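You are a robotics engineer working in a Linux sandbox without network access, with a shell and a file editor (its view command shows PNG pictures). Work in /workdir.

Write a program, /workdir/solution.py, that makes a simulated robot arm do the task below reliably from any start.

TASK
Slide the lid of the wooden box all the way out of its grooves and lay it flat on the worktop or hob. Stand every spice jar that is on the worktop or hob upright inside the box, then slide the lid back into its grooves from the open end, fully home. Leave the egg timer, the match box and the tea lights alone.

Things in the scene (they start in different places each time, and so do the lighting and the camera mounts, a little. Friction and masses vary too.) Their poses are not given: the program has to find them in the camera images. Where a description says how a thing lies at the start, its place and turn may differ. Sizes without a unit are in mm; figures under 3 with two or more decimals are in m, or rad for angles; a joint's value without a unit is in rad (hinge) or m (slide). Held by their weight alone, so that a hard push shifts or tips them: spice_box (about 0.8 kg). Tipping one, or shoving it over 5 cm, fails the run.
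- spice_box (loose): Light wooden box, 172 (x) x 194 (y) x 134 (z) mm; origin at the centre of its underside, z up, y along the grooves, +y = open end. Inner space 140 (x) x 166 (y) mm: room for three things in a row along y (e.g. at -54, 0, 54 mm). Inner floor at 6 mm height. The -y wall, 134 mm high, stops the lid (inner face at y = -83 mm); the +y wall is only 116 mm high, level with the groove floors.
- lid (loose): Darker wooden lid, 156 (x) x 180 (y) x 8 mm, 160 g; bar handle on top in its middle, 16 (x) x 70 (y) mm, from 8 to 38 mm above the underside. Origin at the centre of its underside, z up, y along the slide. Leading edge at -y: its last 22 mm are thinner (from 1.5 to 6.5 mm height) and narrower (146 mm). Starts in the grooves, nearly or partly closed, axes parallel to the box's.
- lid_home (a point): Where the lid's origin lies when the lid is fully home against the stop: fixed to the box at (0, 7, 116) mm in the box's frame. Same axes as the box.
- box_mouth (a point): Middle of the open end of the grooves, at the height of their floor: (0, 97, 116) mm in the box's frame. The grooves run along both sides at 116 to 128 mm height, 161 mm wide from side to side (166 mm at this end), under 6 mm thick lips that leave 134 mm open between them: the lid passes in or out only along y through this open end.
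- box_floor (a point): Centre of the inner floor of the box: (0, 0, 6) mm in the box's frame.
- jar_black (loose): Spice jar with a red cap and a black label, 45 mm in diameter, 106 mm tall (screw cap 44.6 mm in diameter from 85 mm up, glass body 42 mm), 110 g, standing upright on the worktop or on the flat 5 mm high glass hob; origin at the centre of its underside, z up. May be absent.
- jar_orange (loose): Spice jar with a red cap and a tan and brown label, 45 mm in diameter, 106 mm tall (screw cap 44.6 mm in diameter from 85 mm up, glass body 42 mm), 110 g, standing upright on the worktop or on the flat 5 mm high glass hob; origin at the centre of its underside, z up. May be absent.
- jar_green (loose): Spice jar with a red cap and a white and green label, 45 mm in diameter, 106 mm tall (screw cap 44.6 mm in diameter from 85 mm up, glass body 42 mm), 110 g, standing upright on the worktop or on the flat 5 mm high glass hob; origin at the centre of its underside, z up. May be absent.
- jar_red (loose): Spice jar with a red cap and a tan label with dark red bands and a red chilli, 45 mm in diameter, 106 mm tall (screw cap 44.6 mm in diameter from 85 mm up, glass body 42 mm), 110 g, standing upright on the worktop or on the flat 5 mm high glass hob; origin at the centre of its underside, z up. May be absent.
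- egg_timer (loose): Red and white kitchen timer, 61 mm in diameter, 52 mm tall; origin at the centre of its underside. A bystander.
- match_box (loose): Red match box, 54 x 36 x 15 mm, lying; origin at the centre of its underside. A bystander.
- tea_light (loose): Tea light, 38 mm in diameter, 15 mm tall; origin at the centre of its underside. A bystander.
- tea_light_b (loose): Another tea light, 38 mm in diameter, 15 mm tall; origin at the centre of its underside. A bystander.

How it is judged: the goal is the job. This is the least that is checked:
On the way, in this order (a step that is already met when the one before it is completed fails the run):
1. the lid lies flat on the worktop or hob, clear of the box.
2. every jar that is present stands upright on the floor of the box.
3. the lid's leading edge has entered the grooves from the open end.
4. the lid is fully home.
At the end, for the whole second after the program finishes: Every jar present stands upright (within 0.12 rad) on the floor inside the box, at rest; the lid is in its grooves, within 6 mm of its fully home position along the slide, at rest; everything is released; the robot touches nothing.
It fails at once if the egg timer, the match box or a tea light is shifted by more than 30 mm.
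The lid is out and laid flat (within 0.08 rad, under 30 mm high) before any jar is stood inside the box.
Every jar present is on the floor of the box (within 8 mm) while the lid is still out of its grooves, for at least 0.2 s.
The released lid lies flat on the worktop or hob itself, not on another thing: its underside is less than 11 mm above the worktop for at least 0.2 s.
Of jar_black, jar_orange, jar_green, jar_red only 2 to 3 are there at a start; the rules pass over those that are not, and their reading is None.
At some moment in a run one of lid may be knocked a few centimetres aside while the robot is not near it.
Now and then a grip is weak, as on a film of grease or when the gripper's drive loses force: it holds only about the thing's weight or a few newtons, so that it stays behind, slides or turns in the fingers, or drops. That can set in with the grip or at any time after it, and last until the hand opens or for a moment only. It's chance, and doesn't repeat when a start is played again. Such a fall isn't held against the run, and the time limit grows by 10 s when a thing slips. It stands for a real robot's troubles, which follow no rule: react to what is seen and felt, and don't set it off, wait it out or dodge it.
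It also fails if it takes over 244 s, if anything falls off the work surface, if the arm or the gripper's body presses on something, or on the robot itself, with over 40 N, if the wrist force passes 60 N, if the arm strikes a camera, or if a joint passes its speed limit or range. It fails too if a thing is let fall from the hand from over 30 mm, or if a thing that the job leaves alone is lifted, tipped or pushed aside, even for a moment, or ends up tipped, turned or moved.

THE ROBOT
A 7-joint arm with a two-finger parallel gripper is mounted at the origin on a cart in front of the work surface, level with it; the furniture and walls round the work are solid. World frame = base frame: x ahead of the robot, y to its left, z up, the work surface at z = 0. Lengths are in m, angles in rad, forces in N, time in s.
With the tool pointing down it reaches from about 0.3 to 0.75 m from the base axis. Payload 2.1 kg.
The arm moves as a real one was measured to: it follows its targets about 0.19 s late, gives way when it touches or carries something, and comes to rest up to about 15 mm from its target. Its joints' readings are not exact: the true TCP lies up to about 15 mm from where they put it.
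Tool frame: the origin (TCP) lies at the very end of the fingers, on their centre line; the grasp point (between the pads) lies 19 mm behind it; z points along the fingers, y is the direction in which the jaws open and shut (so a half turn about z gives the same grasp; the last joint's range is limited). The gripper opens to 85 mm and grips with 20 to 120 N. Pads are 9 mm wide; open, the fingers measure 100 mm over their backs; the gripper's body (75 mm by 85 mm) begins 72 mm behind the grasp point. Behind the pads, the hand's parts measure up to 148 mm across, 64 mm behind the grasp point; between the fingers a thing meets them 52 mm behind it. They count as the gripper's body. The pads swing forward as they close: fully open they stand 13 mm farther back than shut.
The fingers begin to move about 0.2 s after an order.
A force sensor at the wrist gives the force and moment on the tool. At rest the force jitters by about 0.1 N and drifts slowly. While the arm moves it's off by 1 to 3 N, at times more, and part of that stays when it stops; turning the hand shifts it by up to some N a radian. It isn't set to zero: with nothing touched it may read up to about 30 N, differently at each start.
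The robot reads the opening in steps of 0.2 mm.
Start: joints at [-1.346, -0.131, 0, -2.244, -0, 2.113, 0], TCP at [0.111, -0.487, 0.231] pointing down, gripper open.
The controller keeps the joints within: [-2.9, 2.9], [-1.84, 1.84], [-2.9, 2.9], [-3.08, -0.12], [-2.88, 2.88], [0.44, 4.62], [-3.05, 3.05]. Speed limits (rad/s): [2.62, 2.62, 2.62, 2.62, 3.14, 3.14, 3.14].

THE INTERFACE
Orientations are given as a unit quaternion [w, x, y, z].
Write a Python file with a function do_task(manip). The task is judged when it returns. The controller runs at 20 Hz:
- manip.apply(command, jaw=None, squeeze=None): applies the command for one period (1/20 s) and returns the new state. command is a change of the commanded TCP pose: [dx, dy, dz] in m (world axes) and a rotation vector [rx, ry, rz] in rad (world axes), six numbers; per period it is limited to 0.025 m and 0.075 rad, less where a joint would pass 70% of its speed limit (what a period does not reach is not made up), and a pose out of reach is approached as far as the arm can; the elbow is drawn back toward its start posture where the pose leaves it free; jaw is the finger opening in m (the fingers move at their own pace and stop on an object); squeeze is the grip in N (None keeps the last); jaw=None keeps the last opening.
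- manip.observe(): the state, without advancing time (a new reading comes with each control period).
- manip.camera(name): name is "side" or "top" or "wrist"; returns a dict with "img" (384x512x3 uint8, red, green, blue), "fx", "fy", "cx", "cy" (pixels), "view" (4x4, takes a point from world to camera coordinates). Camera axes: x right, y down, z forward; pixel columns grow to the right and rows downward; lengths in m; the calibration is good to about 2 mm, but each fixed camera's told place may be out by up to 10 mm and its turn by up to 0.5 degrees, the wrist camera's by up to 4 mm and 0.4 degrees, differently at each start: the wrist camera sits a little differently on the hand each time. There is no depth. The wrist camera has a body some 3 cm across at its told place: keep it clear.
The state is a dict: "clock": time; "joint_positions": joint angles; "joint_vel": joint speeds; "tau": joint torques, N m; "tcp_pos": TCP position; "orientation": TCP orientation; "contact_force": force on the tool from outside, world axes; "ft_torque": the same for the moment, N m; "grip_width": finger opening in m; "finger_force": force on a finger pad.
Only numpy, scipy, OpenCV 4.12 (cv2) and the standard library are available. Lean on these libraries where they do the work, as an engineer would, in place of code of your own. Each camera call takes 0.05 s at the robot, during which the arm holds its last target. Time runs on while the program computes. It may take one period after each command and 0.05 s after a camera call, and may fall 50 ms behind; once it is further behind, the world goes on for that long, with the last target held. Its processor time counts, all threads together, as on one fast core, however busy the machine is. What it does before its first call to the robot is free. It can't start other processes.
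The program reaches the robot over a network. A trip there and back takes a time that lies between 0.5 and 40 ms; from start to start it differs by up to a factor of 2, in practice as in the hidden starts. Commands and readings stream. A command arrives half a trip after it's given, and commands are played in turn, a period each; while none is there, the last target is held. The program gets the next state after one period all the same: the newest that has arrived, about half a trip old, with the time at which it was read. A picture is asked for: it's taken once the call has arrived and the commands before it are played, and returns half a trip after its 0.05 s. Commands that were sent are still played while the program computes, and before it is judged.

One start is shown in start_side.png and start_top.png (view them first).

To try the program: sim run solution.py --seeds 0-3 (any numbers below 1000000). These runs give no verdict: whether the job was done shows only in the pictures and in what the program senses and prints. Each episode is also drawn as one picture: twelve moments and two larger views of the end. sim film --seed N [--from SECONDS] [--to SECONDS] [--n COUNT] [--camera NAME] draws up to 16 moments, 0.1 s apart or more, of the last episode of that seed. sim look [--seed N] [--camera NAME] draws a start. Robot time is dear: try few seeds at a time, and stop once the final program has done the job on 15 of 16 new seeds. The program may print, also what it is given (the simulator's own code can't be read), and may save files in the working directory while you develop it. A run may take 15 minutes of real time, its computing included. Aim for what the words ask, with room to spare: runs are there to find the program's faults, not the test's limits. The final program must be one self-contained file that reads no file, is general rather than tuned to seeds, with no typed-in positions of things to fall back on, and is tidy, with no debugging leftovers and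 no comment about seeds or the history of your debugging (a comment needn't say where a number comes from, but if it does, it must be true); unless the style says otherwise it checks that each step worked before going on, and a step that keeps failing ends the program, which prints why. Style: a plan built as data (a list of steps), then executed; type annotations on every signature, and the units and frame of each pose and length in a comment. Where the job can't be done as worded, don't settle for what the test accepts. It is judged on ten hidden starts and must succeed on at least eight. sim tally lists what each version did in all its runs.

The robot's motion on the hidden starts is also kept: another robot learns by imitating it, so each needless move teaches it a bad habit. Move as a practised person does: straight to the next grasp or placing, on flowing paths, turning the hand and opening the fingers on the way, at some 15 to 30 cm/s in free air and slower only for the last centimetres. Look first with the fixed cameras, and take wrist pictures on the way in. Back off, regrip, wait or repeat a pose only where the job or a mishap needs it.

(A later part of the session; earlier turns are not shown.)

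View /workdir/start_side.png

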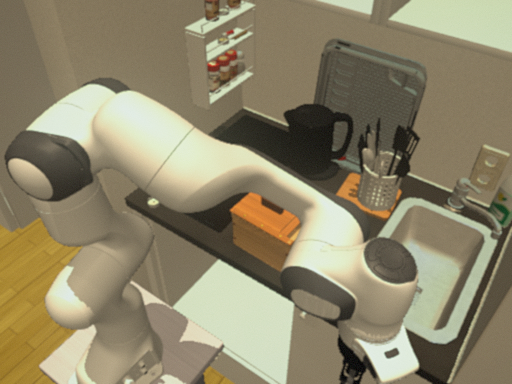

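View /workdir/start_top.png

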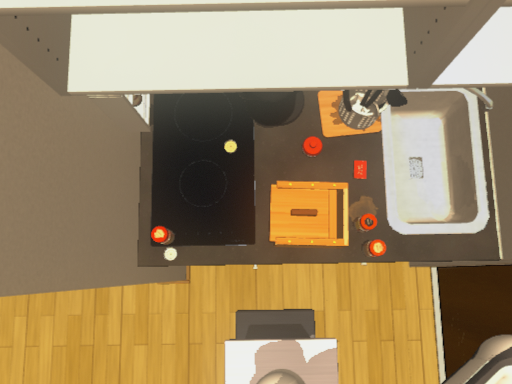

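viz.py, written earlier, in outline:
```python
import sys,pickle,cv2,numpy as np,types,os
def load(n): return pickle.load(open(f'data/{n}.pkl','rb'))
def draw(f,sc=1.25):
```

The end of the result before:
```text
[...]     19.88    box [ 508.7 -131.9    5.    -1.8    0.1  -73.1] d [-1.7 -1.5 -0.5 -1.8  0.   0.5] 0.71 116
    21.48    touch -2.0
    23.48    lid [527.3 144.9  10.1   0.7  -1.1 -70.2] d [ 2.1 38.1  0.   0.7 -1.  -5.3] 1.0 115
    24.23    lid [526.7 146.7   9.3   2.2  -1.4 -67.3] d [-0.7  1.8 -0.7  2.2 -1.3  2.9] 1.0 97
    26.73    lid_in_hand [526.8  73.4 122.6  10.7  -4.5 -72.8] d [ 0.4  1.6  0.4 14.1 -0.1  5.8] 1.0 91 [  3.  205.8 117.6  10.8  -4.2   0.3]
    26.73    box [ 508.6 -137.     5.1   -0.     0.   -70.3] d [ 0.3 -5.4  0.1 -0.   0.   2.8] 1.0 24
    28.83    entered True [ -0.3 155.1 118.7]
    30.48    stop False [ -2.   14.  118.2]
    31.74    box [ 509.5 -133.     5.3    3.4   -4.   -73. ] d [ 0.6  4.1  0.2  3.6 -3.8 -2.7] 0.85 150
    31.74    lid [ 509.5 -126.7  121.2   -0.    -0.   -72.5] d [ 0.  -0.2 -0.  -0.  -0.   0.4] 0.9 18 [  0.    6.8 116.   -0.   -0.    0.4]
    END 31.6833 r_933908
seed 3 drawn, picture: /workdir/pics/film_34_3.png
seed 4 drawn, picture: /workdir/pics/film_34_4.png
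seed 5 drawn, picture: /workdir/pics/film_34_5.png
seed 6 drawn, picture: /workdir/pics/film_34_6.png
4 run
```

```bash
cd /workdir; python3 viz.py r_978809 l 4.2 7.6 3; python3 viz.py r_978809 l 17.5 20.6 2; echo; python3 viz.py r_980229 l 7.5 17 3; python3 - <<'E'
from viz import *
A=load('r_978809');B=load('r_803955');C=load('r_980229')
sheet([draw(x) for x in A[2] if 5<x[1]<6]+[cv2.resize(A[1][-1][2]['img'][:,:,::-1],None,fx=1.25,fy=1.25)]+[draw(x) for x in B[2] if 23<x[1] or 5<x[1]<6 and x[0]=='box']+[draw(x) for x in C[2] if 28<x[1]<29 and x[0]=='box'])
E
```

View /workdir/pics/v.png

```text
4.32 [ 493  -96  135    0   -2 1571] e [ 1  0  0  0 -2  6] F [-0.1 -0.5 -1. ] w 13.4 ff 59
4.47 [ 493  -95  135    0   -2 1568] e [ 1 -4 -2  0 -2  3] F [-0.1 -1.2  1.9] w 13.4 ff 59
4.62 [ 493  -85  135    0   -2 1564] e [  2 -10  -3   0  -2  -1] F [-0.1 -1.2  1.5] w 14.8 ff 27
4.77 [ 494  -67  135   -1   -1 1565] e [  2 -11  -2  -1  -1   0] F [-0.6 -0.4  0.5] w 14.8 ff 27
4.92 [ 493  -47  135   -2    0 1567] e [  1 -10  -2  -2   0   1] F [-0.1  0.2  0.1] w 14.8 ff 27
5.07 [ 493  -26  136   -3   -1 1567] e [  1 -10  -2  -3  -1   2] F [ 1.  -0.9  1.3] w 14.8 ff 27
5.22 [ 492   -7  136   -3    0 1568] e [  0 -10  -2  -3   0   3] F [-0.1 -1.2  0.4] w 14.8 ff 26
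5.37 [ 492   12  136   -4    0 1568] e [ -1 -10  -2  -4   0   2] F [ 1.  -0.1  0.7] w 13.2 ff 63
5.52 [ 491   32  136   -4    0 1567] e [ -2 -10  -2  -4   0   2] F [-0.2 -0.2 -0.1] w 13.2 ff 63
5.67 [ 490   51  136   -4   -1 1566] e [ -3 -10  -2  -4  -1   1] F [-0.1 -0.1  0.5] w 13.2 ff 63
5.82 [ 489   67  137   -3   -4 1567] e [-4 -5 -1 -3 -4  2] F [ 0.3  0.6 -0. ] w 13.2 ff 63
6.02 [ 490   72  138   -2   -7 1566] e [-2 -1  1 -3 -7  1] F [-0.1 -0.1  0. ] w 13.2 ff 64
6.17 [ 491   77  138    0   -8 1565] e [  0 -10   1 -19  -8  -2] F [ 0.1 -1.7  0.5] w 13.2 ff 64
6.32 [ 489   95  137   20   -3 1567] e [  0  -9   4 -19  -2   0] F [-0.2  1.7  0.5] w 13.2 ff 64
6.47 [ 489  103  127   32    0 1570] e [  0  -2  14 -10   1   2] F [0.3 0.5 1.1] w 13.2 ff 64
6.62 [ 488  105  103   40    3 1567] e [-1 -1 17 -2  4  0] F [0.4 1.2 0.8] w 13.2 ff 63
6.77 [ 488  106   76   45    7 1565] e [-1  0 16  3  7 -3] F [0.8 1.9 0.4] w 13.2 ff 63
6.92 [ 487  105   50   46   10 1564] e [-2  0 11  4 11 -4] F [ 1.   0.3 -0.8] w 13.2 ff 63
7.07 [ 486  105   35   46   14 1564] e [-3  0  2  4 14 -3] F [ 0.2  0.2 -0.4] w 13.2 ff 63
7.22 [ 488  105   29   45    7 1565] e [-1  0  1  3  8 -3] F [ 0.3  0.5 -0.4] w 13.2 ff 63
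7.37 [ 490  106   26   43    1 1566] e [ 1  0  2  2  1 -1] F [-0.4  0.4  1.9] w 13.2 ff 64
7.52 [ 492  106   25   43   -7 1568] e [ 3  1  6  1 -6  0] F [-0.3  0.4  2.5] w 13.2 ff 64
17.53 [ 446 -282  140    3   12 1568] e [ 0  1 14  3 12  3] F [0.2 1.3 1.3] w 67.9 ff 0
17.68 [ 445 -283  117    4   14 1568] e [-1  0  9  4 14  3] F [1.4 1.6 2.2] w 67.9 ff 0
17.78 [ 445 -282  103    3   12 1568] e [ 0 -1 11  3 12  3] F [0.9 2.5 1.8] w 67.9 ff 0
17.88 [ 445 -281   90    3   12 1568] e [-1  0  9  3 12  3] F [-0.1  2.   0.5] w 67.9 ff 0
17.98 [ 444 -281   81    3   14 1568] e [-1  1  4  3 14  3] F [0.7 1.6 0.8] w 67.9 ff 0
18.08 [ 445 -281   78    2   13 1568] e [-1  0  1  2 13  3] F [0.4 1.8 1.4] w 67.9 ff 0
18.18 [ 446 -282   77    1    8 1567] e [0 0 0 1 8 2] F [1.  1.4 1.8] w 67.9 ff 0
18.28 [ 446 -282   76    1    4 1566] e [1 0 0 1 4 1] F [0.9 1.8 1.9] w 67.9 ff 0
18.38 [ 446 -282   76    0    1 1566] e [ 1 -1  0  0  1  0] F [0.7 1.6 1.8] w 54.5 ff 0
18.48 [ 447 -283   76    0   -1 1565] e [ 1 -1  0  0 -1  0] F [1.2 1.7 2.1] w 42.7 ff 46
18.58 [ 446 -282   76    1   -2 1564] e [ 1 -1  0  1 -2 -1] F [0.7 1.7 0.8] w 42.7 ff 46
18.68 [ 446 -282   76    2   -3 1564] e [ 1  0 -4  2 -3 -1] F [ 0.5  2.  -0.1] w 42.7 ff 46
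18.78 [ 448 -282   80    1   -8 1565] e [  2   0 -13   1  -8  -1] F [ 0.4  1.7 -0.6] w 44.1 ff 9
18.88 [ 448 -281   92    4   -8 1568] e [  3   1 -23   4  -8   3] F [ 0.1  2.5 -1.1] w 44.1 ff 6
18.98 [ 450 -281  113    6   -9 1573] e [  4   1 -27   6  -9   8] F [0.2 2.3 1.6] w 40.2 ff 0
19.08 [ 452 -281  141    6  -14 1575] e [ 1  0 14  0 -3  1] F [0.8 1.6 1. ] w 16.2 ff 0
19.18 [ 454 -282  165    2  -28 1575] e [  3  -1  39  -3 -17   1] F [0.1 0.7 5.6] w 0.2 ff 0
19.28 [ 453 -282  165   -2  -37 1574] e [  3  -1  39  -8 -25   0] F [0.3 1.2 5.5] w 0.0 ff 0
19.38 [ 450 -280  144    0  -27 1574] e [ -1   1  17  -5 -15   0] F [0.8 0.5 1.8] w 0.0 ff 0
19.48 [ 445 -277  121   10   -2 1575] e [-6  4 -5  4 10  1] F [ 1.3  1.2 -0.2] w 0.0 ff 0
19.58 [ 445 -277  111   14   10 1576] e [ -6   4 -16   8  22   2] F [-2.2  4.  13.3] w -0.0 ff 7
19.68 [ 449 -280  115    9    2 1576] e [ -2   1 -12   3  13   2] F [1.  2.2 2.5] w 0.0 ff 0
19.78 [ 450 -281  116    8   -1 1575] e [ -1   0 -11   2  11   1] F [0.8 1.3 1.8] w 0.0 ff 0
19.88 [ 451 -282  117    7   -3 1574] e [  0  -1 -10   1   8   0] F [0.6 2.1 1.7] w 0.0 ff 0
19.98 [ 451 -282  119    6   -6 1573] e [ 0 -1 -8  0  5 -1] F [0.3 2.  1.9] w 0.0 ff 0
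20.08 [ 452 -283  121    4  -11 1573] e [ 1 -2 -5 -2  1 -1] F [0.5 2.  1.4] w 0.0 ff 0
20.18 [ 453 -283  124    2  -15 1573] e [ 2 -2 -3 -3 -4 -1] F [0.6 1.4 1.3] w 0.0 ff 0
20.28 [ 454 -283  126    1  -19 1573] e [ 3 -2 -1 -5 -8 -1] F [0.4 1.7 1.5] w 0.0 ff 0
20.38 [ 454 -283  127    0  -22 1574] e [  4  -2   1  -6 -10   0] F [0.4 1.6 1.4] w 0.0 ff 0
20.48 [ 455 -283  128    0  -23 1574] e [  4  -2   1  -6 -11   0] F [0.4 1.9 1.7] w 0.0 ff 0

7.52 [ 593   95   22    0   -8 1395] e [ 0  0  0  0 -2  0] F [-1.8 -0.   6. ] w 13.6 ff 60
7.67 [ 594   95   23   -2   -9 1396] e [ 1  0  0 -2 -4  1] F [-0.3  0.5  1.8] w 13.6 ff 59
7.82 [ 594   95   23   -4  -10 1397] e [ 1  0  0 -4 -4  2] F [0.1 0.2 1.6] w 34.4 ff 0
7.97 [ 594   94   23   -5  -11 1397] e [ 1 -1 -3 -5 -5  2] F [-0.1  0.6  0.6] w 45.0 ff 0
8.12 [ 597   95   34   -3  -17 1393] e [  4  -1 -15  -4 -12  -2] F [-0.  -0.1 -0.5] w 45.0 ff 0
8.27 [ 599   94   63   -4  -18 1386] e [  6  -1 -23  -4 -12  -9] F [0.4 0.4 1.4] w 45.0 ff 0
8.42 [ 600   93  104   -5  -20 1384] e [  7  -2 -21  -5 -14 -11] F [-2.   0.1  1.1] w 45.0 ff 0
8.57 [ 599   94  146   -5  -21 1381] e [  7  -4 -17  -5 -15   7] F [-1.2 -0.3  1.2] w 45.0 ff 0
8.72 [ 595  103  180   -1  -23 1330] e [  8  -9  -8  -1 -18  63] F [-0.1  0.1  3. ] w 58.4 ff 0
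8.87 [ 586  124  194    0  -23 1190] e [  8 -11   1   0 -19 101] F [-0.2 -0.4  2.7] w 67.9 ff 0
9.02 [ 577  151  195   -2  -18 1014] e [  7  -9   1  -2 -14 112] F [ 0.8 -0.4  1. ] w 67.9 ff 0
9.17 [568 176 194  -4 -15 829] e [  7  -9   1  -4 -12 115] F [-0.6 -0.4  3.2] w 67.9 ff 0
9.32 [559 199 194  -6 -15 641] e [  6 -10   1  -6 -13 115] F [0.5 0.2 1.9] w 67.9 ff 0
9.47 [550 222 194  -8 -16 453] e [  6 -12   0  -8 -14 114] F [0.7 0.1 1.9] w 67.9 ff 0
9.62 [540 244 194 -10 -17 264] e [  5 -14   1 -10 -16 113] F [ 0.3 -1.2  1.7] w 67.9 ff 0
9.77 [531 268 195 -11 -18  76] e [  4 -15   1 -11 -17 112] F [-0.7 -0.8  2.8] w 67.9 ff 0
9.92 [ 522  292  195  -10  -17 -110] e [  3 -13   2 -10 -17  98] F [-0.9 -1.4  2.2] w 67.9 ff 0
10.12 [ 513  314  194   -8  -14 -271] e [ -1  -4   1  -8 -14  31] F [-1.3  0.2  1.2] w 67.9 ff 0
10.27 [ 512  317  190   -7   -5 -304] e [-3 -3  8 -7 -5  5] F [-0.8 -0.4  2.1] w 67.9 ff 0
10.42 [ 512  317  174   -5    6 -312] e [-2 -4 14 -5  6 -4] F [-1.1 -0.2  1.5] w 67.9 ff 0
10.57 [ 514  319  152   -5   10 -315] e [-1 -4 13 -5 10 -6] F [-0.3 -1.1  1.4] w 67.9 ff 0
10.78 [ 514  322  120   -4   13 -315] e [ 0 -2  7 -4 13 -6] F [-0.4 -1.5  0.4] w 67.9 ff 0
10.93 [ 513  325  101   -2   11 -315] e [ 0 -2 10 -2 11 -6] F [-0.6 -0.7  0.9] w 67.9 ff 0
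11.07 [ 512  327   86   -2   12 -313] e [-1 -1  4 -2 12 -4] F [-0.9  0.   1.2] w 67.9 ff 0
11.22 [ 513  327   83   -1    9 -313] e [ 0  0  1 -1  9 -4] F [-0.8 -0.6  1.9] w 67.9 ff 0
11.38 [ 514  328   83    1    4 -313] e [ 1  1  1  1  4 -4] F [-1.1 -0.5  1.7] w 67.9 ff 0
11.53 [ 514  328   82    2    1 -312] e [ 1  1  0  2  1 -3] F [-0.7 -0.6  1.3] w 47.1 ff 0
11.68 [ 514  328   82    2   -1 -312] e [ 1  1  0  2 -1 -3] F [-0.3 -0.7  0.5] w 42.7 ff 46
11.82 [ 514  328   83    3   -3 -311] e [ 1  1 -8  3 -3 -3] F [-0.8 -0.7 -0.3] w 42.7 ff 46
11.97 [ 515  329   96    3   -5 -311] e [  2   1 -24   3  -5  -2] F [ 0.6 -0.9 -0.9] w 42.7 ff 46
12.12 [ 517  329  131    1   -8 -311] e [  4   2 -28   1  -8  -2] F [-0.5 -0.4 -0.5] w 42.7 ff 46
12.28 [ 518  329  173    1  -13 -311] e [  4   1 -24   1 -13  -2] F [0.  0.7 0.7] w 42.7 ff 46
12.43 [ 516  328  212    2  -17 -313] e [  3   2 -13   2 -17  -9] F [-1.2 -0.8  2. ] w 42.7 ff 46
12.57 [ 516  320  231    1  -19 -287] e [  1   9  -3   1 -19 -45] F [-1.3  0.6  1.5] w 42.7 ff 46
12.72 [ 521  296  233   -5  -15 -188] e [  2  19  -2  -5 -15 -81] F [-1.5  1.7  0.4] w 42.7 ff 46
12.88 [528 258 232  -8  -5 -46] e [  5  20  -3  -8  -5 -93] F [ 0.6 -0.1  1.3] w 42.7 ff 46
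13.03 [533 216 232  -9   3 105] e [  5  17  -3  -9   3 -98] F [-0.3 -0.2  1.1] w 42.7 ff 46
13.18 [535 176 233  -9  10 259] e [  3  15  -1  -9  10 -98] F [ 0.9  0.2 -0.6] w 42.7 ff 46
13.32 [537 138 235  -6  14 415] e [  0  16   0  -6  14 -98] F [-1.7  0.4  1.8] w 42.7 ff 46
13.47 [539 100 235  -2  15 570] e [ -2  17   0  -2  15 -97] F [ 0.  -0.3  0.9] w 42.7 ff 46
13.62 [542  62 235   2  15 726] e [ -4  17   0   2  15 -96] F [-0.8  1.4 -0.7] w 42.7 ff 46
13.78 [546  23 235   4  15 882] e [ -5  18   0   4  15 -95] F [-1.  -0.4 -0.2] w 42.7 ff 46
13.93 [ 548  -15  235    6   12 1039] e [ -8  18   1   6  12 -94] F [-0.6 -0.2  0.7] w 42.7 ff 46
14.07 [ 549  -53  236    5   11 1195] e [-11  17   1   5  11 -86] F [ 1.3  1.9 -0.1] w 42.7 ff 46
14.22 [ 551  -84  236    1   11 1321] e [-11   9   1   1  11 -52] F [-0.3 -1.6  0.7] w 42.7 ff 46
14.43 [ 555  -96  234    4   11 1382] e [-8  1  0  4 11 -9] F [ 0.  -0.   0.4] w 42.7 ff 46
14.57 [ 559  -93  231    4    7 1392] e [-5  0  7  4  7  2] F [-0.5  0.8  1.9] w 42.7 ff 46
14.72 [ 565  -90  213    2    1 1397] e [ 0  3 14  2  1  7] F [-0.2  1.6  0.1] w 42.7 ff 46
14.88 [ 566  -90  185    0    4 1397] e [ 1  3 14  0  4  7] F [ 1.   1.1 -0.8] w 42.7 ff 46
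15.03 [ 566  -91  157    0    6 1397] e [ 1  2 13  0  6  7] F [ 0.4  0.5 -0.3] w 42.7 ff 46
15.18 [ 565  -92  130    0    6 1396] e [ 1  1 13  0  6  7] F [ 0.1  1.2 -1.3] w 42.7 ff 46
15.32 [ 564  -93  106   -1    7 1396] e [ 0  0  8 -1  7  6] F [ 0.6  0.7 -1.5] w 42.7 ff 46
15.47 [ 564  -93   95   -1    8 1395] e [ 0  0  3 -1  8  5] F [-0.4  1.1 -0.3] w 42.7 ff 46
15.62 [ 565  -93   90    0    3 1394] e [1 0 3 0 3 5] F [-0.6  0.9  0.3] w 42.7 ff 46
15.78 [ 565  -93   87    0    0 1394] e [1 0 3 0 0 4] F [-0.1  0.7  0.4] w 42.7 ff 46
15.93 [ 565  -93   84    2   -3 1393] e [ 0  0  0  1 -1  0] F [-1.4  1.1  5.7] w 42.7 ff 46
16.07 [ 565  -93   84    3   -4 1393] e [ 1  0  0  2 -2 -1] F [-0.4  0.7  1.6] w 42.7 ff 46
16.23 [ 565  -93   84    5   -4 1392] e [ 1  0 -1  4 -2 -1] F [-0.4  1.   1.1] w 58.0 ff 0
16.38 [ 567  -92   89    6  -11 1392] e [  2   1 -11   5  -9  -1] F [-0.7  0.9 -0.3] w 58.0 ff 0
16.52 [ 570  -91  113    8  -13 1397] e [  5   2 -22   7 -11   3] F [ 0.3 -0.  -0. ] w 58.0 ff 0
16.68 [ 572  -90  151   10  -17 1401] e [  7  -1 -20   9 -15   7] F [ 0.7 -1.4  1.2] w 58.0 ff 0
16.82 [ 572  -77  183   13  -23 1398] e [  6 -11  -8  12 -22   5] F [-1.  -0.1  3.8] w 67.9 ff 0
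16.98 [ 571  -46  195   15  -23 1398] e [  4 -17   1  14 -22   5] F [-0.1 -0.5  2.1] w 67.9 ff 0
```

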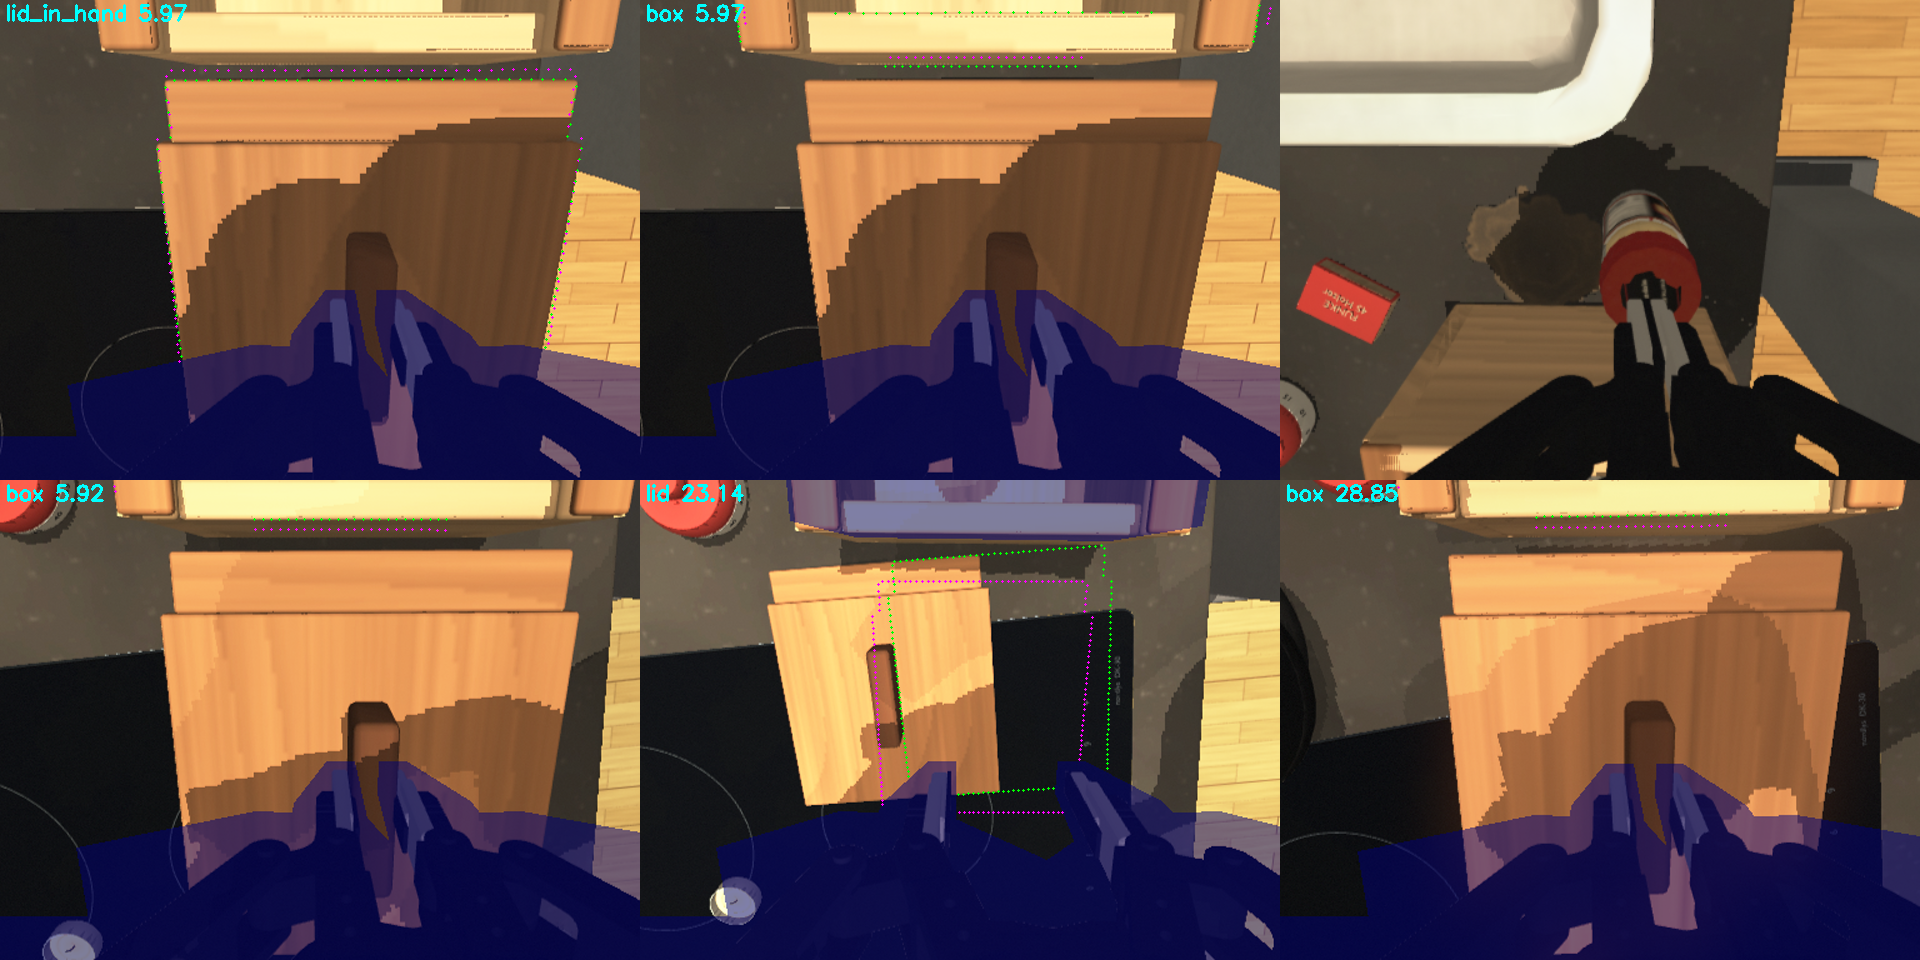

